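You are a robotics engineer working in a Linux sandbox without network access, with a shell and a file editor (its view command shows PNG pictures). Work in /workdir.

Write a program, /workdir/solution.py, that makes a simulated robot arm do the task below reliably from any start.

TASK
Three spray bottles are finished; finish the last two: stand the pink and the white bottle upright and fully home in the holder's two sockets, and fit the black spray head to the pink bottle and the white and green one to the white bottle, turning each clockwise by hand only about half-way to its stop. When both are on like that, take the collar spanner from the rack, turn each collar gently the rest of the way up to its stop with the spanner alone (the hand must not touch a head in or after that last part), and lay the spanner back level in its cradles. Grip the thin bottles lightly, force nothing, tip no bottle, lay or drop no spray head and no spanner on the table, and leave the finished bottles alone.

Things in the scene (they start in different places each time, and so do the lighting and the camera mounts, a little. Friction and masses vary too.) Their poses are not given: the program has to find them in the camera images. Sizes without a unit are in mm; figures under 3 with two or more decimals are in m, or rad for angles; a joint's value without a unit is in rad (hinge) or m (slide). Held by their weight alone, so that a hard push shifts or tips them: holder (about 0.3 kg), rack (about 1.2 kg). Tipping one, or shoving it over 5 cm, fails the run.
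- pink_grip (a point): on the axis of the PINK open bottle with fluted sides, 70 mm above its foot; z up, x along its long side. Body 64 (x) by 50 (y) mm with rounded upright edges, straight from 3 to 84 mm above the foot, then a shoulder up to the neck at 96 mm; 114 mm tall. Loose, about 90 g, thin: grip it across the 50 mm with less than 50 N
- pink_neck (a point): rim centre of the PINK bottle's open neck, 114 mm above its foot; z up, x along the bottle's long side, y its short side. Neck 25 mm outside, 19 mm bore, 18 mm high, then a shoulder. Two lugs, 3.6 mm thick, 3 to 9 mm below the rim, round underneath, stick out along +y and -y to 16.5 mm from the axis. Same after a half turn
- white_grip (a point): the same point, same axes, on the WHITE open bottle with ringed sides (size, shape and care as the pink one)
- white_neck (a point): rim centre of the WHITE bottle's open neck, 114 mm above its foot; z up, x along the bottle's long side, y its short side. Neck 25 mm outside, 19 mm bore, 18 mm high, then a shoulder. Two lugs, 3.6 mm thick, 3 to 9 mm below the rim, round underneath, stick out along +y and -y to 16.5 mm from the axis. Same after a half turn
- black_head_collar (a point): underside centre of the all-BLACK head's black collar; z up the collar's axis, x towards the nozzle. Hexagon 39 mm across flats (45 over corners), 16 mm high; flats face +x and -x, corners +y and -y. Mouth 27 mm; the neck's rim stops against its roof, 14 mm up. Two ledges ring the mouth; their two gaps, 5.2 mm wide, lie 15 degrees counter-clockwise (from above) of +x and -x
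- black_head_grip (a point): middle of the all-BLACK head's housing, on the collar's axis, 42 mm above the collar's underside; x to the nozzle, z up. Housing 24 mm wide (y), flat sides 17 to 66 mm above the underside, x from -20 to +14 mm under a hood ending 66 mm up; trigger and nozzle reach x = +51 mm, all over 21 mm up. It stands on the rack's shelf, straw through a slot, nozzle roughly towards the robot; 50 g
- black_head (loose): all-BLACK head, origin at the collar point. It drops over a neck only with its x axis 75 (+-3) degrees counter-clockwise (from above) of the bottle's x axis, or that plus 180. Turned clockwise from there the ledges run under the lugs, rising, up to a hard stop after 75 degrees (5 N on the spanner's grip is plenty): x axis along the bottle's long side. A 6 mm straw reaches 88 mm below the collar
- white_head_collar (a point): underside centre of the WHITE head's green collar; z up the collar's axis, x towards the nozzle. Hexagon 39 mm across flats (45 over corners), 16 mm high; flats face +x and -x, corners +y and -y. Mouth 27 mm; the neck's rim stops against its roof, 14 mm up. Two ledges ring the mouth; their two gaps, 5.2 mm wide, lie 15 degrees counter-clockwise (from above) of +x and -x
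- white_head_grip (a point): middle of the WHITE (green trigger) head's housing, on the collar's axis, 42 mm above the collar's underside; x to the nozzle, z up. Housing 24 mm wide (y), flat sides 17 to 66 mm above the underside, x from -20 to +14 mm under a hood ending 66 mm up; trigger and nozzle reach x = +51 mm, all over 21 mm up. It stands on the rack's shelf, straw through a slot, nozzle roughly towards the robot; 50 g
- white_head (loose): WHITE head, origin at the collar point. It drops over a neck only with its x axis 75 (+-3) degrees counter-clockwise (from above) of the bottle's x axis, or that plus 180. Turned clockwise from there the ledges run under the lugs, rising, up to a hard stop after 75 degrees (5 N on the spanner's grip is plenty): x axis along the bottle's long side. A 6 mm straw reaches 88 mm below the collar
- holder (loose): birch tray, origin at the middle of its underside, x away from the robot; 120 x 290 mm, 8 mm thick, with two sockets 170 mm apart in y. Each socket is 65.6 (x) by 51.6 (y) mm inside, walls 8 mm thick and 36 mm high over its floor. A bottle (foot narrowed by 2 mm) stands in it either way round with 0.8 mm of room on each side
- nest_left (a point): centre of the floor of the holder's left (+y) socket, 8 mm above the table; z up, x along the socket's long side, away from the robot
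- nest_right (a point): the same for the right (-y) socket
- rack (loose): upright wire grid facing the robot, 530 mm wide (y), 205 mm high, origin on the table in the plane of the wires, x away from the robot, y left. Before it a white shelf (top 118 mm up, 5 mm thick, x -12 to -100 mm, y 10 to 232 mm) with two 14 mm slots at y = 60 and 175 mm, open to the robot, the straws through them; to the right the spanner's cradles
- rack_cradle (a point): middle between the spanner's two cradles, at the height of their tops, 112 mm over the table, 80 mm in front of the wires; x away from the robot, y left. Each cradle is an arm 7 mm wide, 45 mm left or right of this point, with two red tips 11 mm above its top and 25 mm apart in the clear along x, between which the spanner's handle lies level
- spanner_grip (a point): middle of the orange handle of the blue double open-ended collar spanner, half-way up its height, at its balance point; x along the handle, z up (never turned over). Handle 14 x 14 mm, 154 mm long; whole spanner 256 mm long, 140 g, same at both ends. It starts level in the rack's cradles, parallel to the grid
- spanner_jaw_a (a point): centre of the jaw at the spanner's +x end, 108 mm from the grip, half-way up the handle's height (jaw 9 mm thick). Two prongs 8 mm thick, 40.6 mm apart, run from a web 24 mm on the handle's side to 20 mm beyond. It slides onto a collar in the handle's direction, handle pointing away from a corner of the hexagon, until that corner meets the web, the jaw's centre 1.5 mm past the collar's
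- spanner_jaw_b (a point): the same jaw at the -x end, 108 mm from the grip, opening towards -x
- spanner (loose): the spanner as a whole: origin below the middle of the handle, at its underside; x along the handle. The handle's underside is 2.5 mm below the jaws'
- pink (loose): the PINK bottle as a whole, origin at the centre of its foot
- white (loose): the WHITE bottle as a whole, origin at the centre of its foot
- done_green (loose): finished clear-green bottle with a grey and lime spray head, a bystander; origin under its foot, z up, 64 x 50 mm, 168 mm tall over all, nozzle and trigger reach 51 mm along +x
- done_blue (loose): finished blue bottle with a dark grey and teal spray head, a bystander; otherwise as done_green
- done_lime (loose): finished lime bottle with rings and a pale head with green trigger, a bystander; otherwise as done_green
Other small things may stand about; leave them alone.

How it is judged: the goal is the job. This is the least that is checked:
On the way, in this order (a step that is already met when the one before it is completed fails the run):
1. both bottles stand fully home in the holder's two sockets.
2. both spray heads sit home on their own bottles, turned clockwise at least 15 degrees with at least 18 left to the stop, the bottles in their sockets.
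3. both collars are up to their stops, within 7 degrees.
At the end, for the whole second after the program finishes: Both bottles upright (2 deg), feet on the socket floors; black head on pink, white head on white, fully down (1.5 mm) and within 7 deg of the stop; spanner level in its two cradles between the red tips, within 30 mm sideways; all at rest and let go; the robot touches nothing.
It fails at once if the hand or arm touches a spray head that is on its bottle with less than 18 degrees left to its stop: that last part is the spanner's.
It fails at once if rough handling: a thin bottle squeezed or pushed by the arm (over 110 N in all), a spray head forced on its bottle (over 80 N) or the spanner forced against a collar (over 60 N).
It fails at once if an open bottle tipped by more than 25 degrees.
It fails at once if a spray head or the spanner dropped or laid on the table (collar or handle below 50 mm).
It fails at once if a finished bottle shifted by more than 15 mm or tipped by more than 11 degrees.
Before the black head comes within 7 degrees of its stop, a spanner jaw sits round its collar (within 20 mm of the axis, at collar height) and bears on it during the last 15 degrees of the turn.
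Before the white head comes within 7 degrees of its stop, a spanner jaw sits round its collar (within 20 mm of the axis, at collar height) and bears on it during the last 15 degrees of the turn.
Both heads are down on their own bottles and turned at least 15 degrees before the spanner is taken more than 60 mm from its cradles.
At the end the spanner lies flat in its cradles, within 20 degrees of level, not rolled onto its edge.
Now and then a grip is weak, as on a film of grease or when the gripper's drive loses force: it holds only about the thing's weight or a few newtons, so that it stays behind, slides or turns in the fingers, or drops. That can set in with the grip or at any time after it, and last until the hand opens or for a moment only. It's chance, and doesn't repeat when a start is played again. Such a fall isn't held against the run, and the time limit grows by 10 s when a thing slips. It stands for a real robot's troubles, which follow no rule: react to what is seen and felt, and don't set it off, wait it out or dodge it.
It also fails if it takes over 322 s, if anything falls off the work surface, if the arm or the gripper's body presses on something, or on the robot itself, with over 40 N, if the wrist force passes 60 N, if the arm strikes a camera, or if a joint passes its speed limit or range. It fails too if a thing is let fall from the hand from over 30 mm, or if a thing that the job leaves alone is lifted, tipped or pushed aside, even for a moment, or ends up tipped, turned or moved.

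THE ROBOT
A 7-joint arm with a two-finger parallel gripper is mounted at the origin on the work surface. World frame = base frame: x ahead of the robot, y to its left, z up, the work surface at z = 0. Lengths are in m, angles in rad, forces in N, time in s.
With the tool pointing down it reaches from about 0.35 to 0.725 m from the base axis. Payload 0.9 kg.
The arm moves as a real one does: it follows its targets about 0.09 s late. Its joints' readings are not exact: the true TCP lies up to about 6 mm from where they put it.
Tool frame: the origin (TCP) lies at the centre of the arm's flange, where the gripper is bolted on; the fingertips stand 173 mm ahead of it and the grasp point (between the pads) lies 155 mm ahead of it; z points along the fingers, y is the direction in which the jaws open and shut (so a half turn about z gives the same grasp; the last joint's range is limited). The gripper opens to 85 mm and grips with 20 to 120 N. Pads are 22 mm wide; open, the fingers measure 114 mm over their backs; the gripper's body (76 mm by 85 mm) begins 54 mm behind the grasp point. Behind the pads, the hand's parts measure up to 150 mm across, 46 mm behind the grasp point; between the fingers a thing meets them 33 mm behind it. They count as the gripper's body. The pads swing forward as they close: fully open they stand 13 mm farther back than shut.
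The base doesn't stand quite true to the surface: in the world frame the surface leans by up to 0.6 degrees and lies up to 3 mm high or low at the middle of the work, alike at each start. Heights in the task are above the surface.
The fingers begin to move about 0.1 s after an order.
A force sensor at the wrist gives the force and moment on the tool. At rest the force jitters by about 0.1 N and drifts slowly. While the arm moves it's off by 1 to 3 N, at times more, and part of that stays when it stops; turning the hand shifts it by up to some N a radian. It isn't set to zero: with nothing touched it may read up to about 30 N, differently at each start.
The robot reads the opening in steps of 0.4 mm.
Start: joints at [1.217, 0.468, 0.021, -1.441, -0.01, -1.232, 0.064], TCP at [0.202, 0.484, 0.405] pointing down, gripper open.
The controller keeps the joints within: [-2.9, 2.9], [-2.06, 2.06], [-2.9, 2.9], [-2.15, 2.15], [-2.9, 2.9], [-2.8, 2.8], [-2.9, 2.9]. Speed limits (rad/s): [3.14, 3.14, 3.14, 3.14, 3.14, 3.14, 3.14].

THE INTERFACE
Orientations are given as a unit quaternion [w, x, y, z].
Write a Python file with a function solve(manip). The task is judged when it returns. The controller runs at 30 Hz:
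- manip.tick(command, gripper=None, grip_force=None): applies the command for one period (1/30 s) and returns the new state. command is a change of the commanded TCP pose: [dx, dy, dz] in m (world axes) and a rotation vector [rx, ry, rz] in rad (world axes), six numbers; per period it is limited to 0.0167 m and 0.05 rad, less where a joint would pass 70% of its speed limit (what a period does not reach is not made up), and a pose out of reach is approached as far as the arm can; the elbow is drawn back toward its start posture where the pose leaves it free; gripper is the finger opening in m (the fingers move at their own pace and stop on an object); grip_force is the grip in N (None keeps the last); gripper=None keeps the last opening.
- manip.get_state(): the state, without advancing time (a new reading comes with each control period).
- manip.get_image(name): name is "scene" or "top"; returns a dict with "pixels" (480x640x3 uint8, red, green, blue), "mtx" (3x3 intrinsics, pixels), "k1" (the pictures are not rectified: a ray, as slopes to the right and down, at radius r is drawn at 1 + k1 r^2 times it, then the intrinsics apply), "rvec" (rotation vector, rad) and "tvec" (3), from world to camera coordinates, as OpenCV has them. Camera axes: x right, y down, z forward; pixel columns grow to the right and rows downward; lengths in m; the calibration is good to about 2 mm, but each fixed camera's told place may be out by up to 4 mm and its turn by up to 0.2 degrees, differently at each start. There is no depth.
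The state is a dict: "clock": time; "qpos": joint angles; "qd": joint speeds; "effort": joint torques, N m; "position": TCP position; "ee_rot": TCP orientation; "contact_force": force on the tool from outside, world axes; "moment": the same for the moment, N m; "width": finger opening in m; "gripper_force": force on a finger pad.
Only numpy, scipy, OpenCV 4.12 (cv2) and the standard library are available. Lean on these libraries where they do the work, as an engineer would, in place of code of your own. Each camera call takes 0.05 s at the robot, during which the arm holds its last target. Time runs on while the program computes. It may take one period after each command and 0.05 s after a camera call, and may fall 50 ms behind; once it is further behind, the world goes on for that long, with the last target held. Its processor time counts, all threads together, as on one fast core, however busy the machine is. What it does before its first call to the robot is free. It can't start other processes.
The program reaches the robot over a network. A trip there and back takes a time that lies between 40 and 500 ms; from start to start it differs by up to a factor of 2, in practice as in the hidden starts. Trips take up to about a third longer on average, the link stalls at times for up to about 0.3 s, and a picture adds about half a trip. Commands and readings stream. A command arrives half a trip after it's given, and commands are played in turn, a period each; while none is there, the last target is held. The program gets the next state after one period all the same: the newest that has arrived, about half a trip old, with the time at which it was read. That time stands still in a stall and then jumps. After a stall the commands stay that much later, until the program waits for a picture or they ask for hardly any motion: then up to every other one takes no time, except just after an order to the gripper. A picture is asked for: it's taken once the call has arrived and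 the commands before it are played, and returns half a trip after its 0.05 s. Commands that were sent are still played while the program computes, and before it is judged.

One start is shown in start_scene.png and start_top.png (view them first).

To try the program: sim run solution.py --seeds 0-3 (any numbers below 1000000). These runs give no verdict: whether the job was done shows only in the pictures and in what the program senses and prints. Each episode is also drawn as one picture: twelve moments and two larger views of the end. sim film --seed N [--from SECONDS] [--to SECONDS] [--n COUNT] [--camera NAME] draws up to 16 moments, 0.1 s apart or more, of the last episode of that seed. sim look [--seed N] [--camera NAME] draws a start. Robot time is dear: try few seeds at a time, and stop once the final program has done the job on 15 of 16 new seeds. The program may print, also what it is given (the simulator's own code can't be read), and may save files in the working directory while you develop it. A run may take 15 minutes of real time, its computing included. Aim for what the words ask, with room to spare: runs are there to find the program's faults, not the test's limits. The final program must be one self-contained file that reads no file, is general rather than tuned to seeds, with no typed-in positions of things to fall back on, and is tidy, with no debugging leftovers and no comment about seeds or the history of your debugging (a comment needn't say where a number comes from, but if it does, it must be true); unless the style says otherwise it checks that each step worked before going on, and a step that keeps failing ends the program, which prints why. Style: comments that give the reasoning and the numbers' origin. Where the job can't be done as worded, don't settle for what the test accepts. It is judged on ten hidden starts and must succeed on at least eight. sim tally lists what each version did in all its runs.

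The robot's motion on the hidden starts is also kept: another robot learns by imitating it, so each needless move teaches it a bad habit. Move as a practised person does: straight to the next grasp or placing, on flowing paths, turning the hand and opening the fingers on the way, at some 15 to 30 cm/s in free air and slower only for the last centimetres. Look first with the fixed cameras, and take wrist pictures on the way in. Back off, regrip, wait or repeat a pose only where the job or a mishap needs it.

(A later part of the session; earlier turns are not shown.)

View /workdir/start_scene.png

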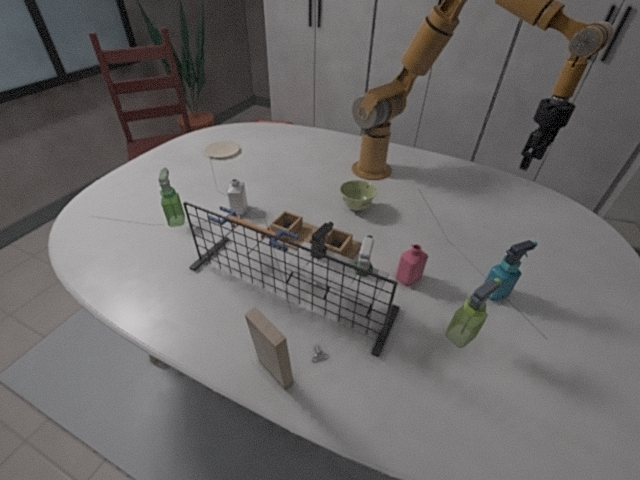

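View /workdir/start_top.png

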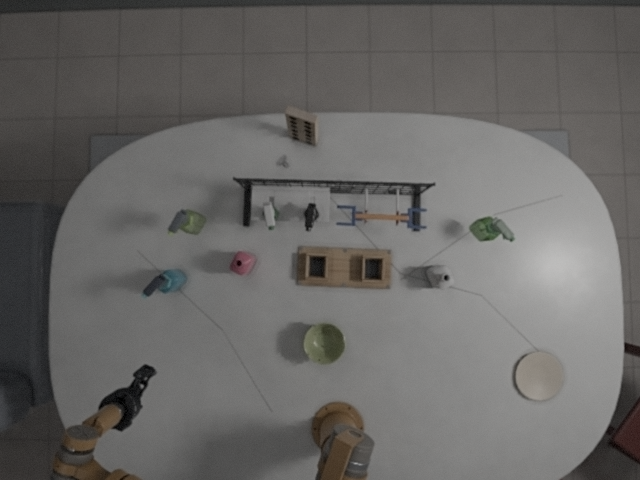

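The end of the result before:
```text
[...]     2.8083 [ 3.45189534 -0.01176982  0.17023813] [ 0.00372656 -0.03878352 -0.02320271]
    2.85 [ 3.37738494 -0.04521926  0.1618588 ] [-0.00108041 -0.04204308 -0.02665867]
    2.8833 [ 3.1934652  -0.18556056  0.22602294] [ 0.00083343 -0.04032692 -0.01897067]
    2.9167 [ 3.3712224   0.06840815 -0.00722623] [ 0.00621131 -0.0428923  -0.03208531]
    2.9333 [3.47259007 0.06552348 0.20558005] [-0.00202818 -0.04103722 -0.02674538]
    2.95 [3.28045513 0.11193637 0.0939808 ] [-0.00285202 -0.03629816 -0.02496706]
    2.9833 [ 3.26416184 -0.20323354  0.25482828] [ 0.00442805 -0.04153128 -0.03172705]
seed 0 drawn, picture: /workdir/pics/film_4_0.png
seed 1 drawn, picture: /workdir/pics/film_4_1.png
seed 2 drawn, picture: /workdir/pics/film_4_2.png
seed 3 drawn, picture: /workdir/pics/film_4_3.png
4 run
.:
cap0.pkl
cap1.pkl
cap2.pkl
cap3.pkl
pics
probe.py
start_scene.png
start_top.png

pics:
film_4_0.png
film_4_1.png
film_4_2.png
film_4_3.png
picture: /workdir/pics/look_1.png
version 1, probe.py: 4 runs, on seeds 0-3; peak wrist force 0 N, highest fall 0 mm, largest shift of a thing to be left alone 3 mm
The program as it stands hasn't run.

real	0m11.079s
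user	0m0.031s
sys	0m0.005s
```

```bash
cd /workdir; cat > v.py <<'E'
import pickle,cv2,numpy as np
rows=[]
for i in range(4):
    d=pickle.load(open(f'cap{i}.pkl','rb'))
    t=np.mean([im['pixels'] for n,im in d if n=='top'],0); s=np.mean([im['pixels'] for n,im in d if n=='scene'],0)
    print(np.std([im['pixels'].astype(float) for n,im in d if n=='top'],0,ddof=1).mean(), t.mean(), s.mean())
    for n,im in d[:2]:
        R=cv2.Rodrigues(im['rvec'])[0]; print(n,-R.T@im['tvec'])
    a=cv2.resize(t[150:330,190:490],None,fx=5,fy=5,interpolation=cv2.INTER_CUBIC)
    b=cv2.resize(s[160:340,160:460],None,fx=5,fy=5,interpolation=cv2.INTER_CUBIC)
    cv2.imwrite(f'pics/z{i}.png',np.clip(np.vstack([a,b])*1.5,0,255)[...,::-1].astype(np.uint8))
E
python3 v.py
```

View /workdir/pics/z0.png

View /workdir/pics/z2.png

View /workdir/pics/film_4_3.png

```text
1.4439230806768677 102.65251989293981 104.9753175636574
top [0.4901393  0.07288086 1.27963727]
scene [1.17342428 0.34189712 0.71146598]
1.3645746389250084 110.80251989293981 105.5394386574074
top [0.48046432 0.05494158 1.27672341]
scene [1.15541241 0.31513231 0.68749272]
1.436405666451242 104.26114366319445 109.15728949652778
top [0.5034012  0.05597108 1.28113001]
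scene [1.17199688 0.32601575 0.71274153]
1.3667889423814912 109.68900028935184 108.57753363715278
top [0.49550539 0.04491633 1.25417291]
scene [1.1534704  0.33746436 0.72374745]
```

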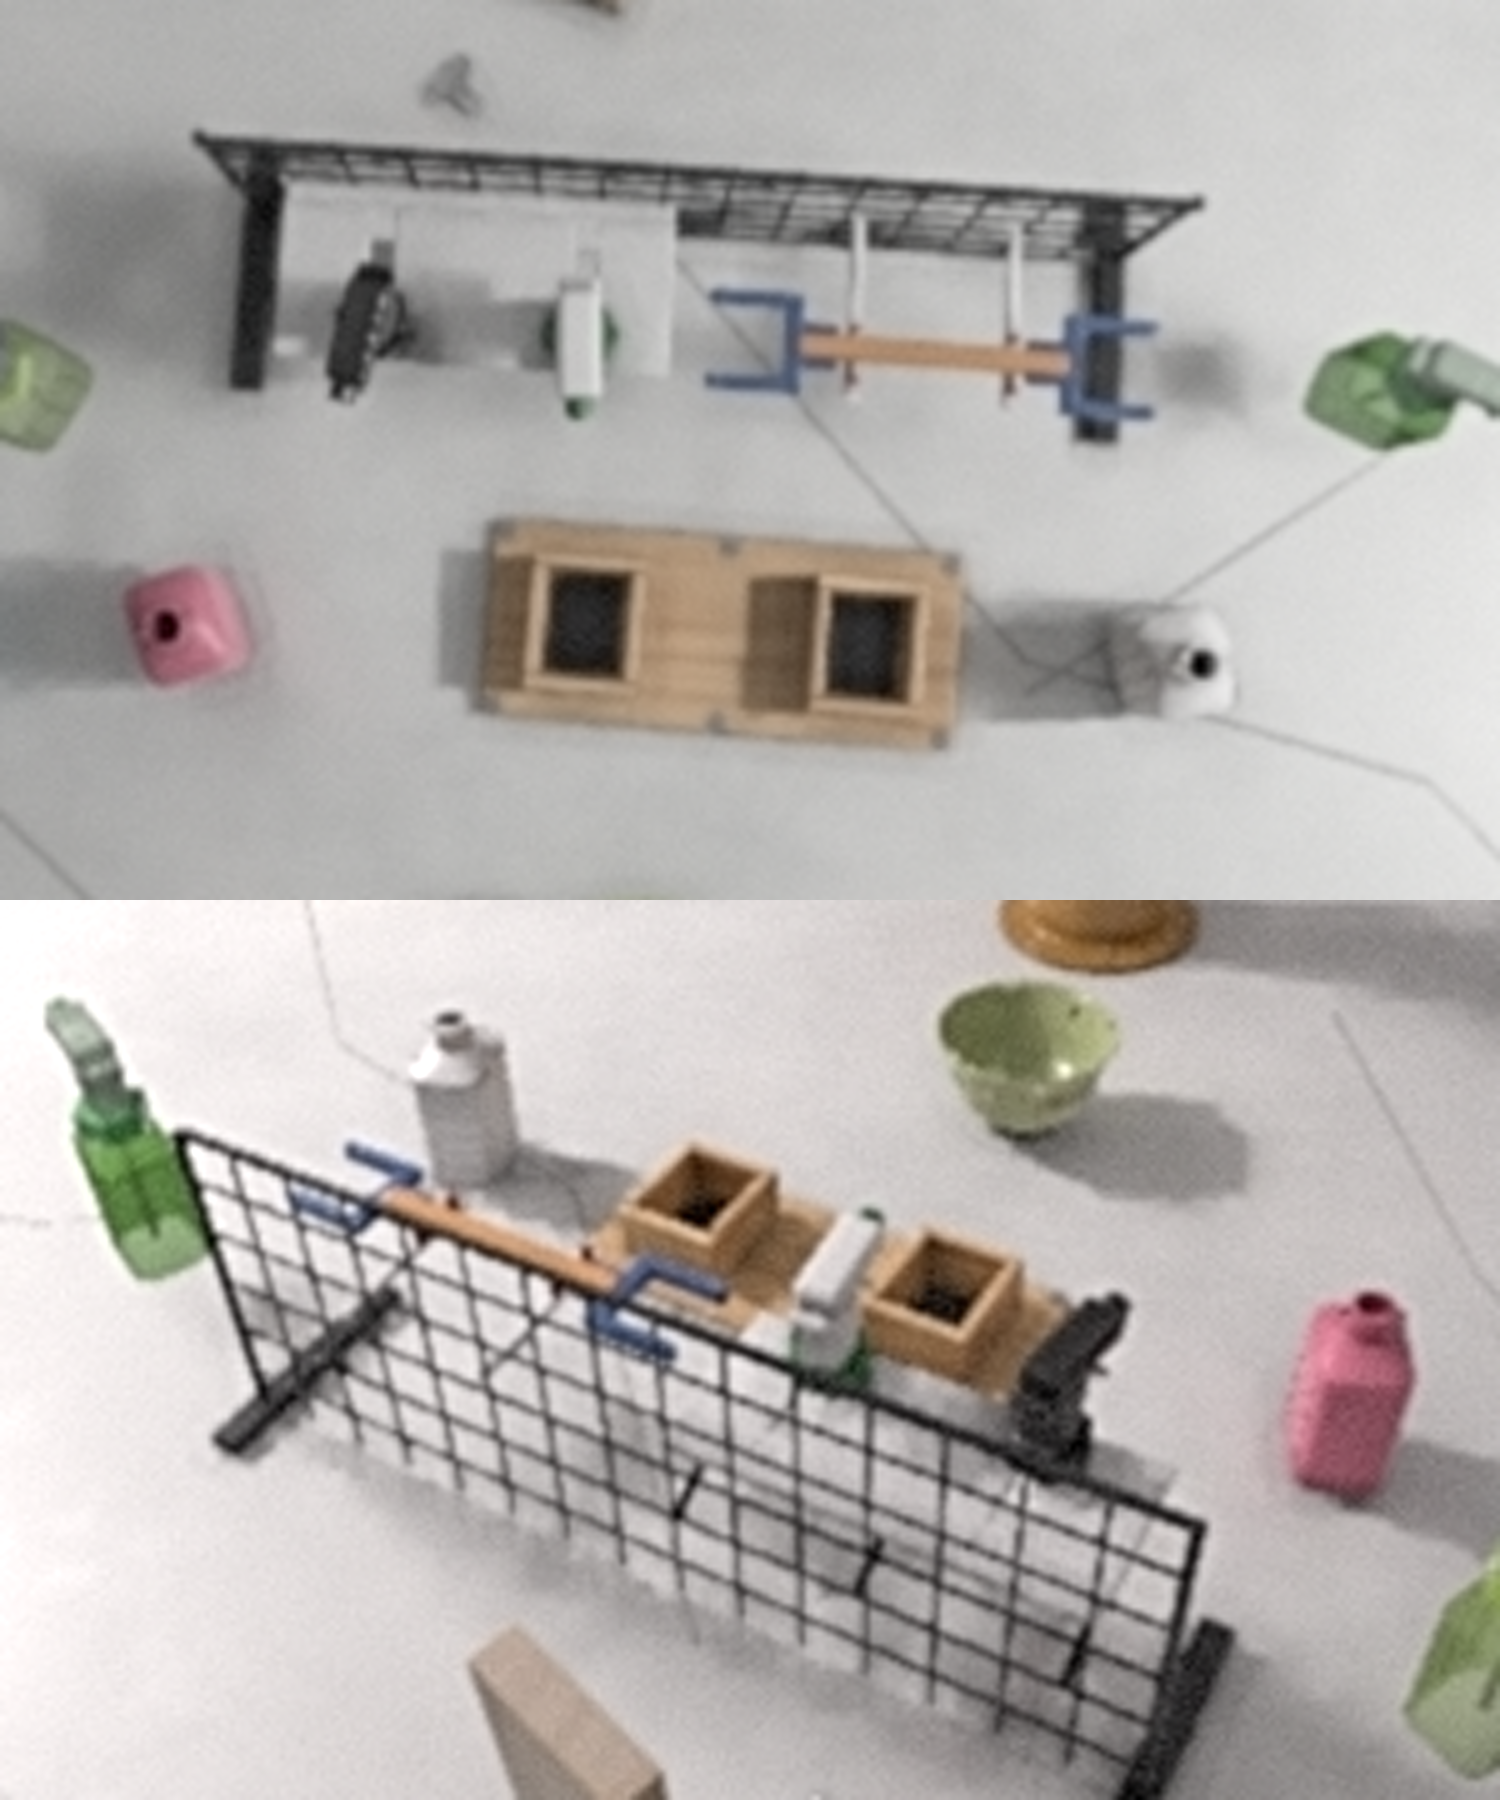

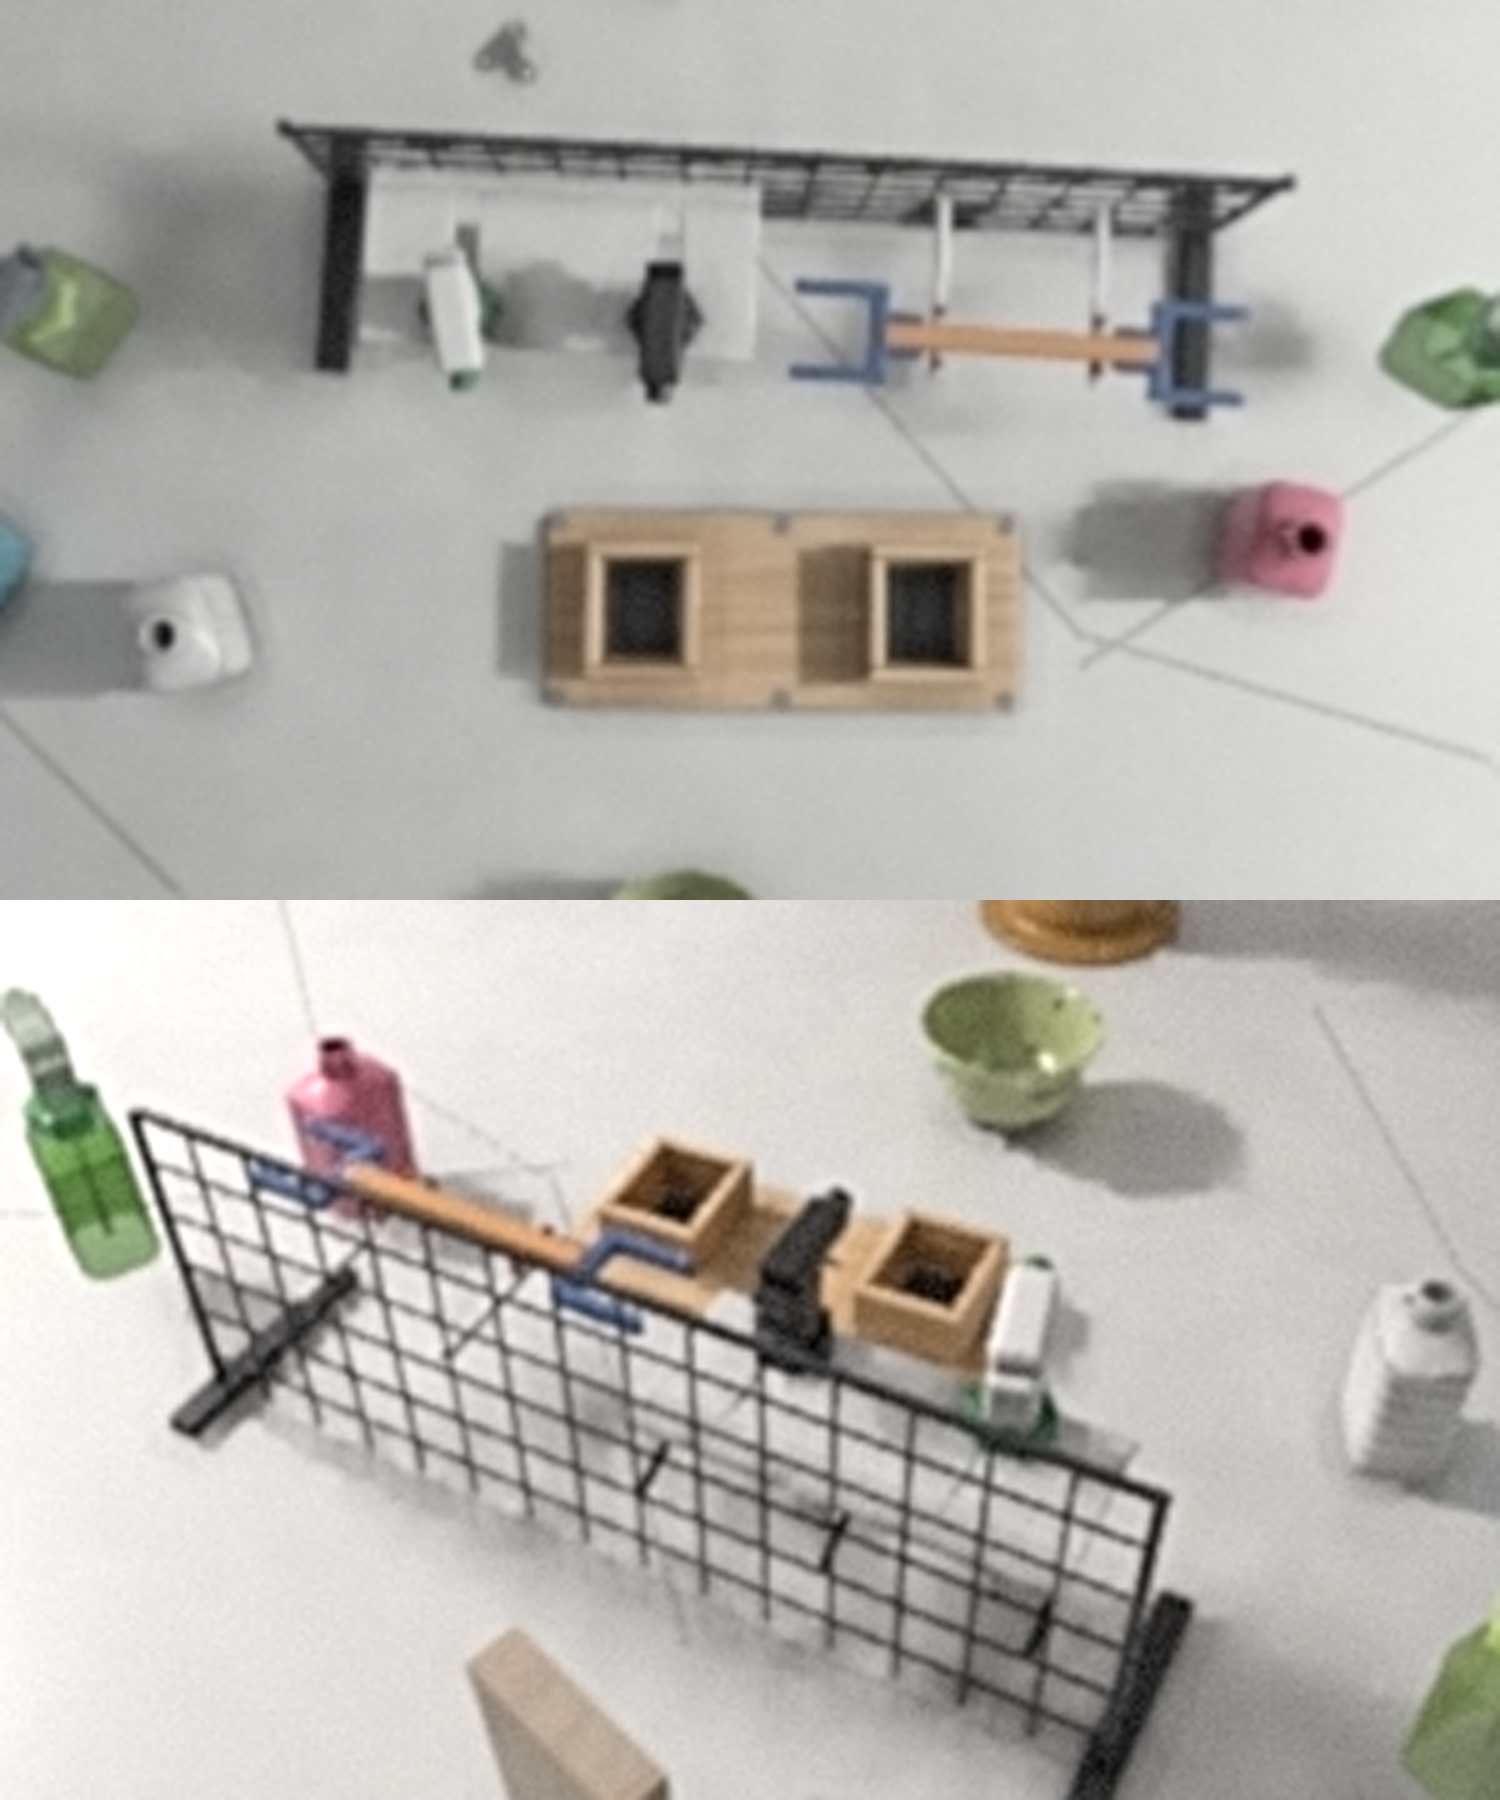

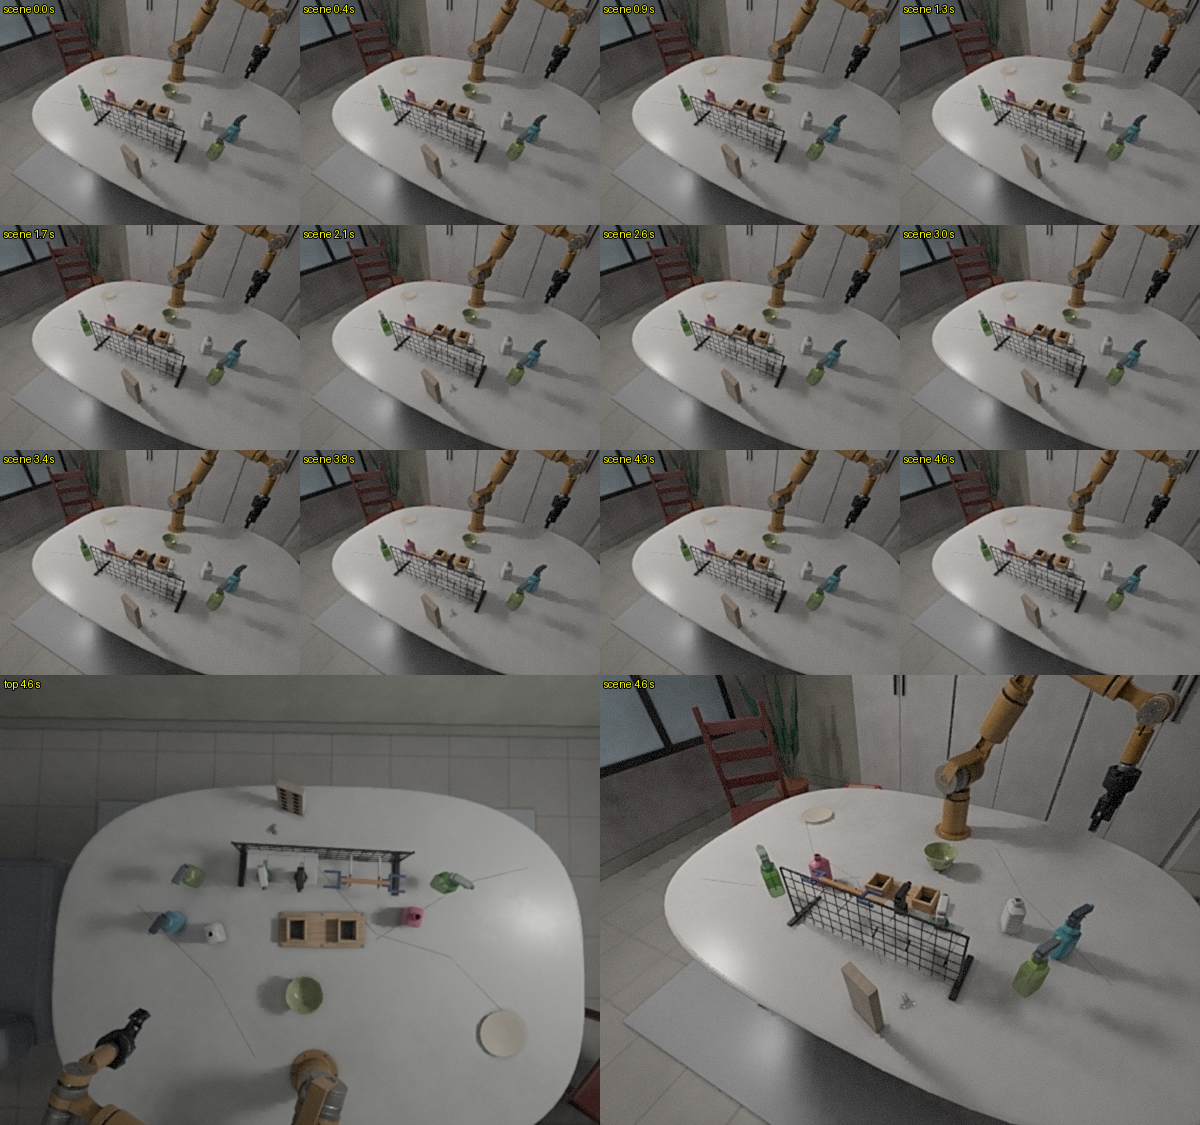

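```bash
cd /workdir; mkdir -p data; mv cap*.pkl data/; cat > probe2.py <<'E'
import numpy as np, pickle, time, os
from scipy.spatial.transform import Rotation as Rot
def solve(manip):
    s=manip.get_state()
    p=s['position'].copy(); q=s['ee_rot']; R=Rot.from_quat([*q[1:],q[0]])
    log=[];shots=[]
    def shot():
        a={n:manip.get_image(n) for n in('top','scene')}
        a['state']=manip.tick([0]*6); shots.append(a)
    def go(g,yaw,w):
        nonlocal p,R
        t=np.array(g)+[0,0,.155]; Rt=Rot.from_euler('z',yaw,degrees=True)*Rot.from_euler('x',np.pi)
        d=t-p; r=(Rt*R.inv()).as_rotvec()
        n=int(max(np.linalg.norm(d)/.17,np.linalg.norm(r)/.7,.7)*30)
        u=np.linspace(0,1,n+1); u=u*u*(3-2*u)
        for k in np.diff(u):
            s=manip.tick([*(d*k),*(r*k)],gripper=w); p=p+d*k; log.append((p.copy(),s))
        p=t;R=Rt
        for k in range(12): log.append((p.copy(),manip.tick([0]*6)))
        shot()
    shot()
    for g,y,w in [((.42,.30,.25),0,.085),((.48,.28,.16),0,.085),((.48,.085,.16),0,.05),((.48,.085,.16),75,.024),((.48,-.085,.16),75,.024),((.48,-.085,.16),0,.05),((.47,-.28,.16),0,.085),((.47,-.2,.25),45,.05),((.62,-.13,.24),90,.05),((.62,.1,.25),0,.05),((.40,.15,.2),120,.014)]:
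        go(g,y,w)
    i=0
    while os.path.exists(f'data/h{i}.pkl'): i+=1
    pickle.dump((shots,log),open(f'data/h{i}.pkl','wb'))
E
time sim run probe2.py --seeds 4-6
cat > v.py <<'E'
import pickle,cv2,numpy as np,sys
shots,log=pickle.load(open('data/h0.pkl','rb'))
for cam in('top','scene'):
  T=[]
  for a in shots:
    im=a[cam]; p=a['state']['position']-[0,0,.1]
    u=cv2.projectPoints(p[None],im['rvec'],im['tvec'],im['mtx'],np.array([im['k1'],0,0,0]))[0].ravel()
    T.append(cv2.resize(cv2.getRectSubPix(im['pixels'],(120,120),(round(u[0])+.5,round(u[1])+.5)),None,fx=4,fy=4,interpolation=cv2.INTER_CUBIC))
  cv2.imwrite(f'pics/h_{cam}.png',(255*(np.vstack([np.hstack(T[i:i+4]) for i in(0,4,8)])/190.)**.7).clip(0,255)[...,::-1].astype(np.uint8))
E
python3 v.py
```

View /workdir/pics/h_top.png

View /workdir/pics/h_scene.png

```text
seed 4: ran (36.77 s)
  peaks (forces smoothed over 0.04 s; joint_speed as a share of its limit): {'wrist_N': 1.11, 'joint_speed': 0.37}
seed 5: ran (32.14 s)
  peaks (forces smoothed over 0.04 s; joint_speed as a share of its limit): {'wrist_N': 1.14, 'joint_speed': 0.37}
seed 6: ran (36.18 s)
  peaks (forces smoothed over 0.04 s; joint_speed as a share of its limit): {'wrist_N': 1.14, 'joint_speed': 0.36}
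seed 4 drawn, picture: /workdir/pics/film_7_4.png
seed 5 drawn, picture: /workdir/pics/film_7_5.png
seed 6 drawn, picture: /workdir/pics/film_7_6.png
3 run

real	0m46.361s
user	0m0.029s
sys	0m0.006s
```

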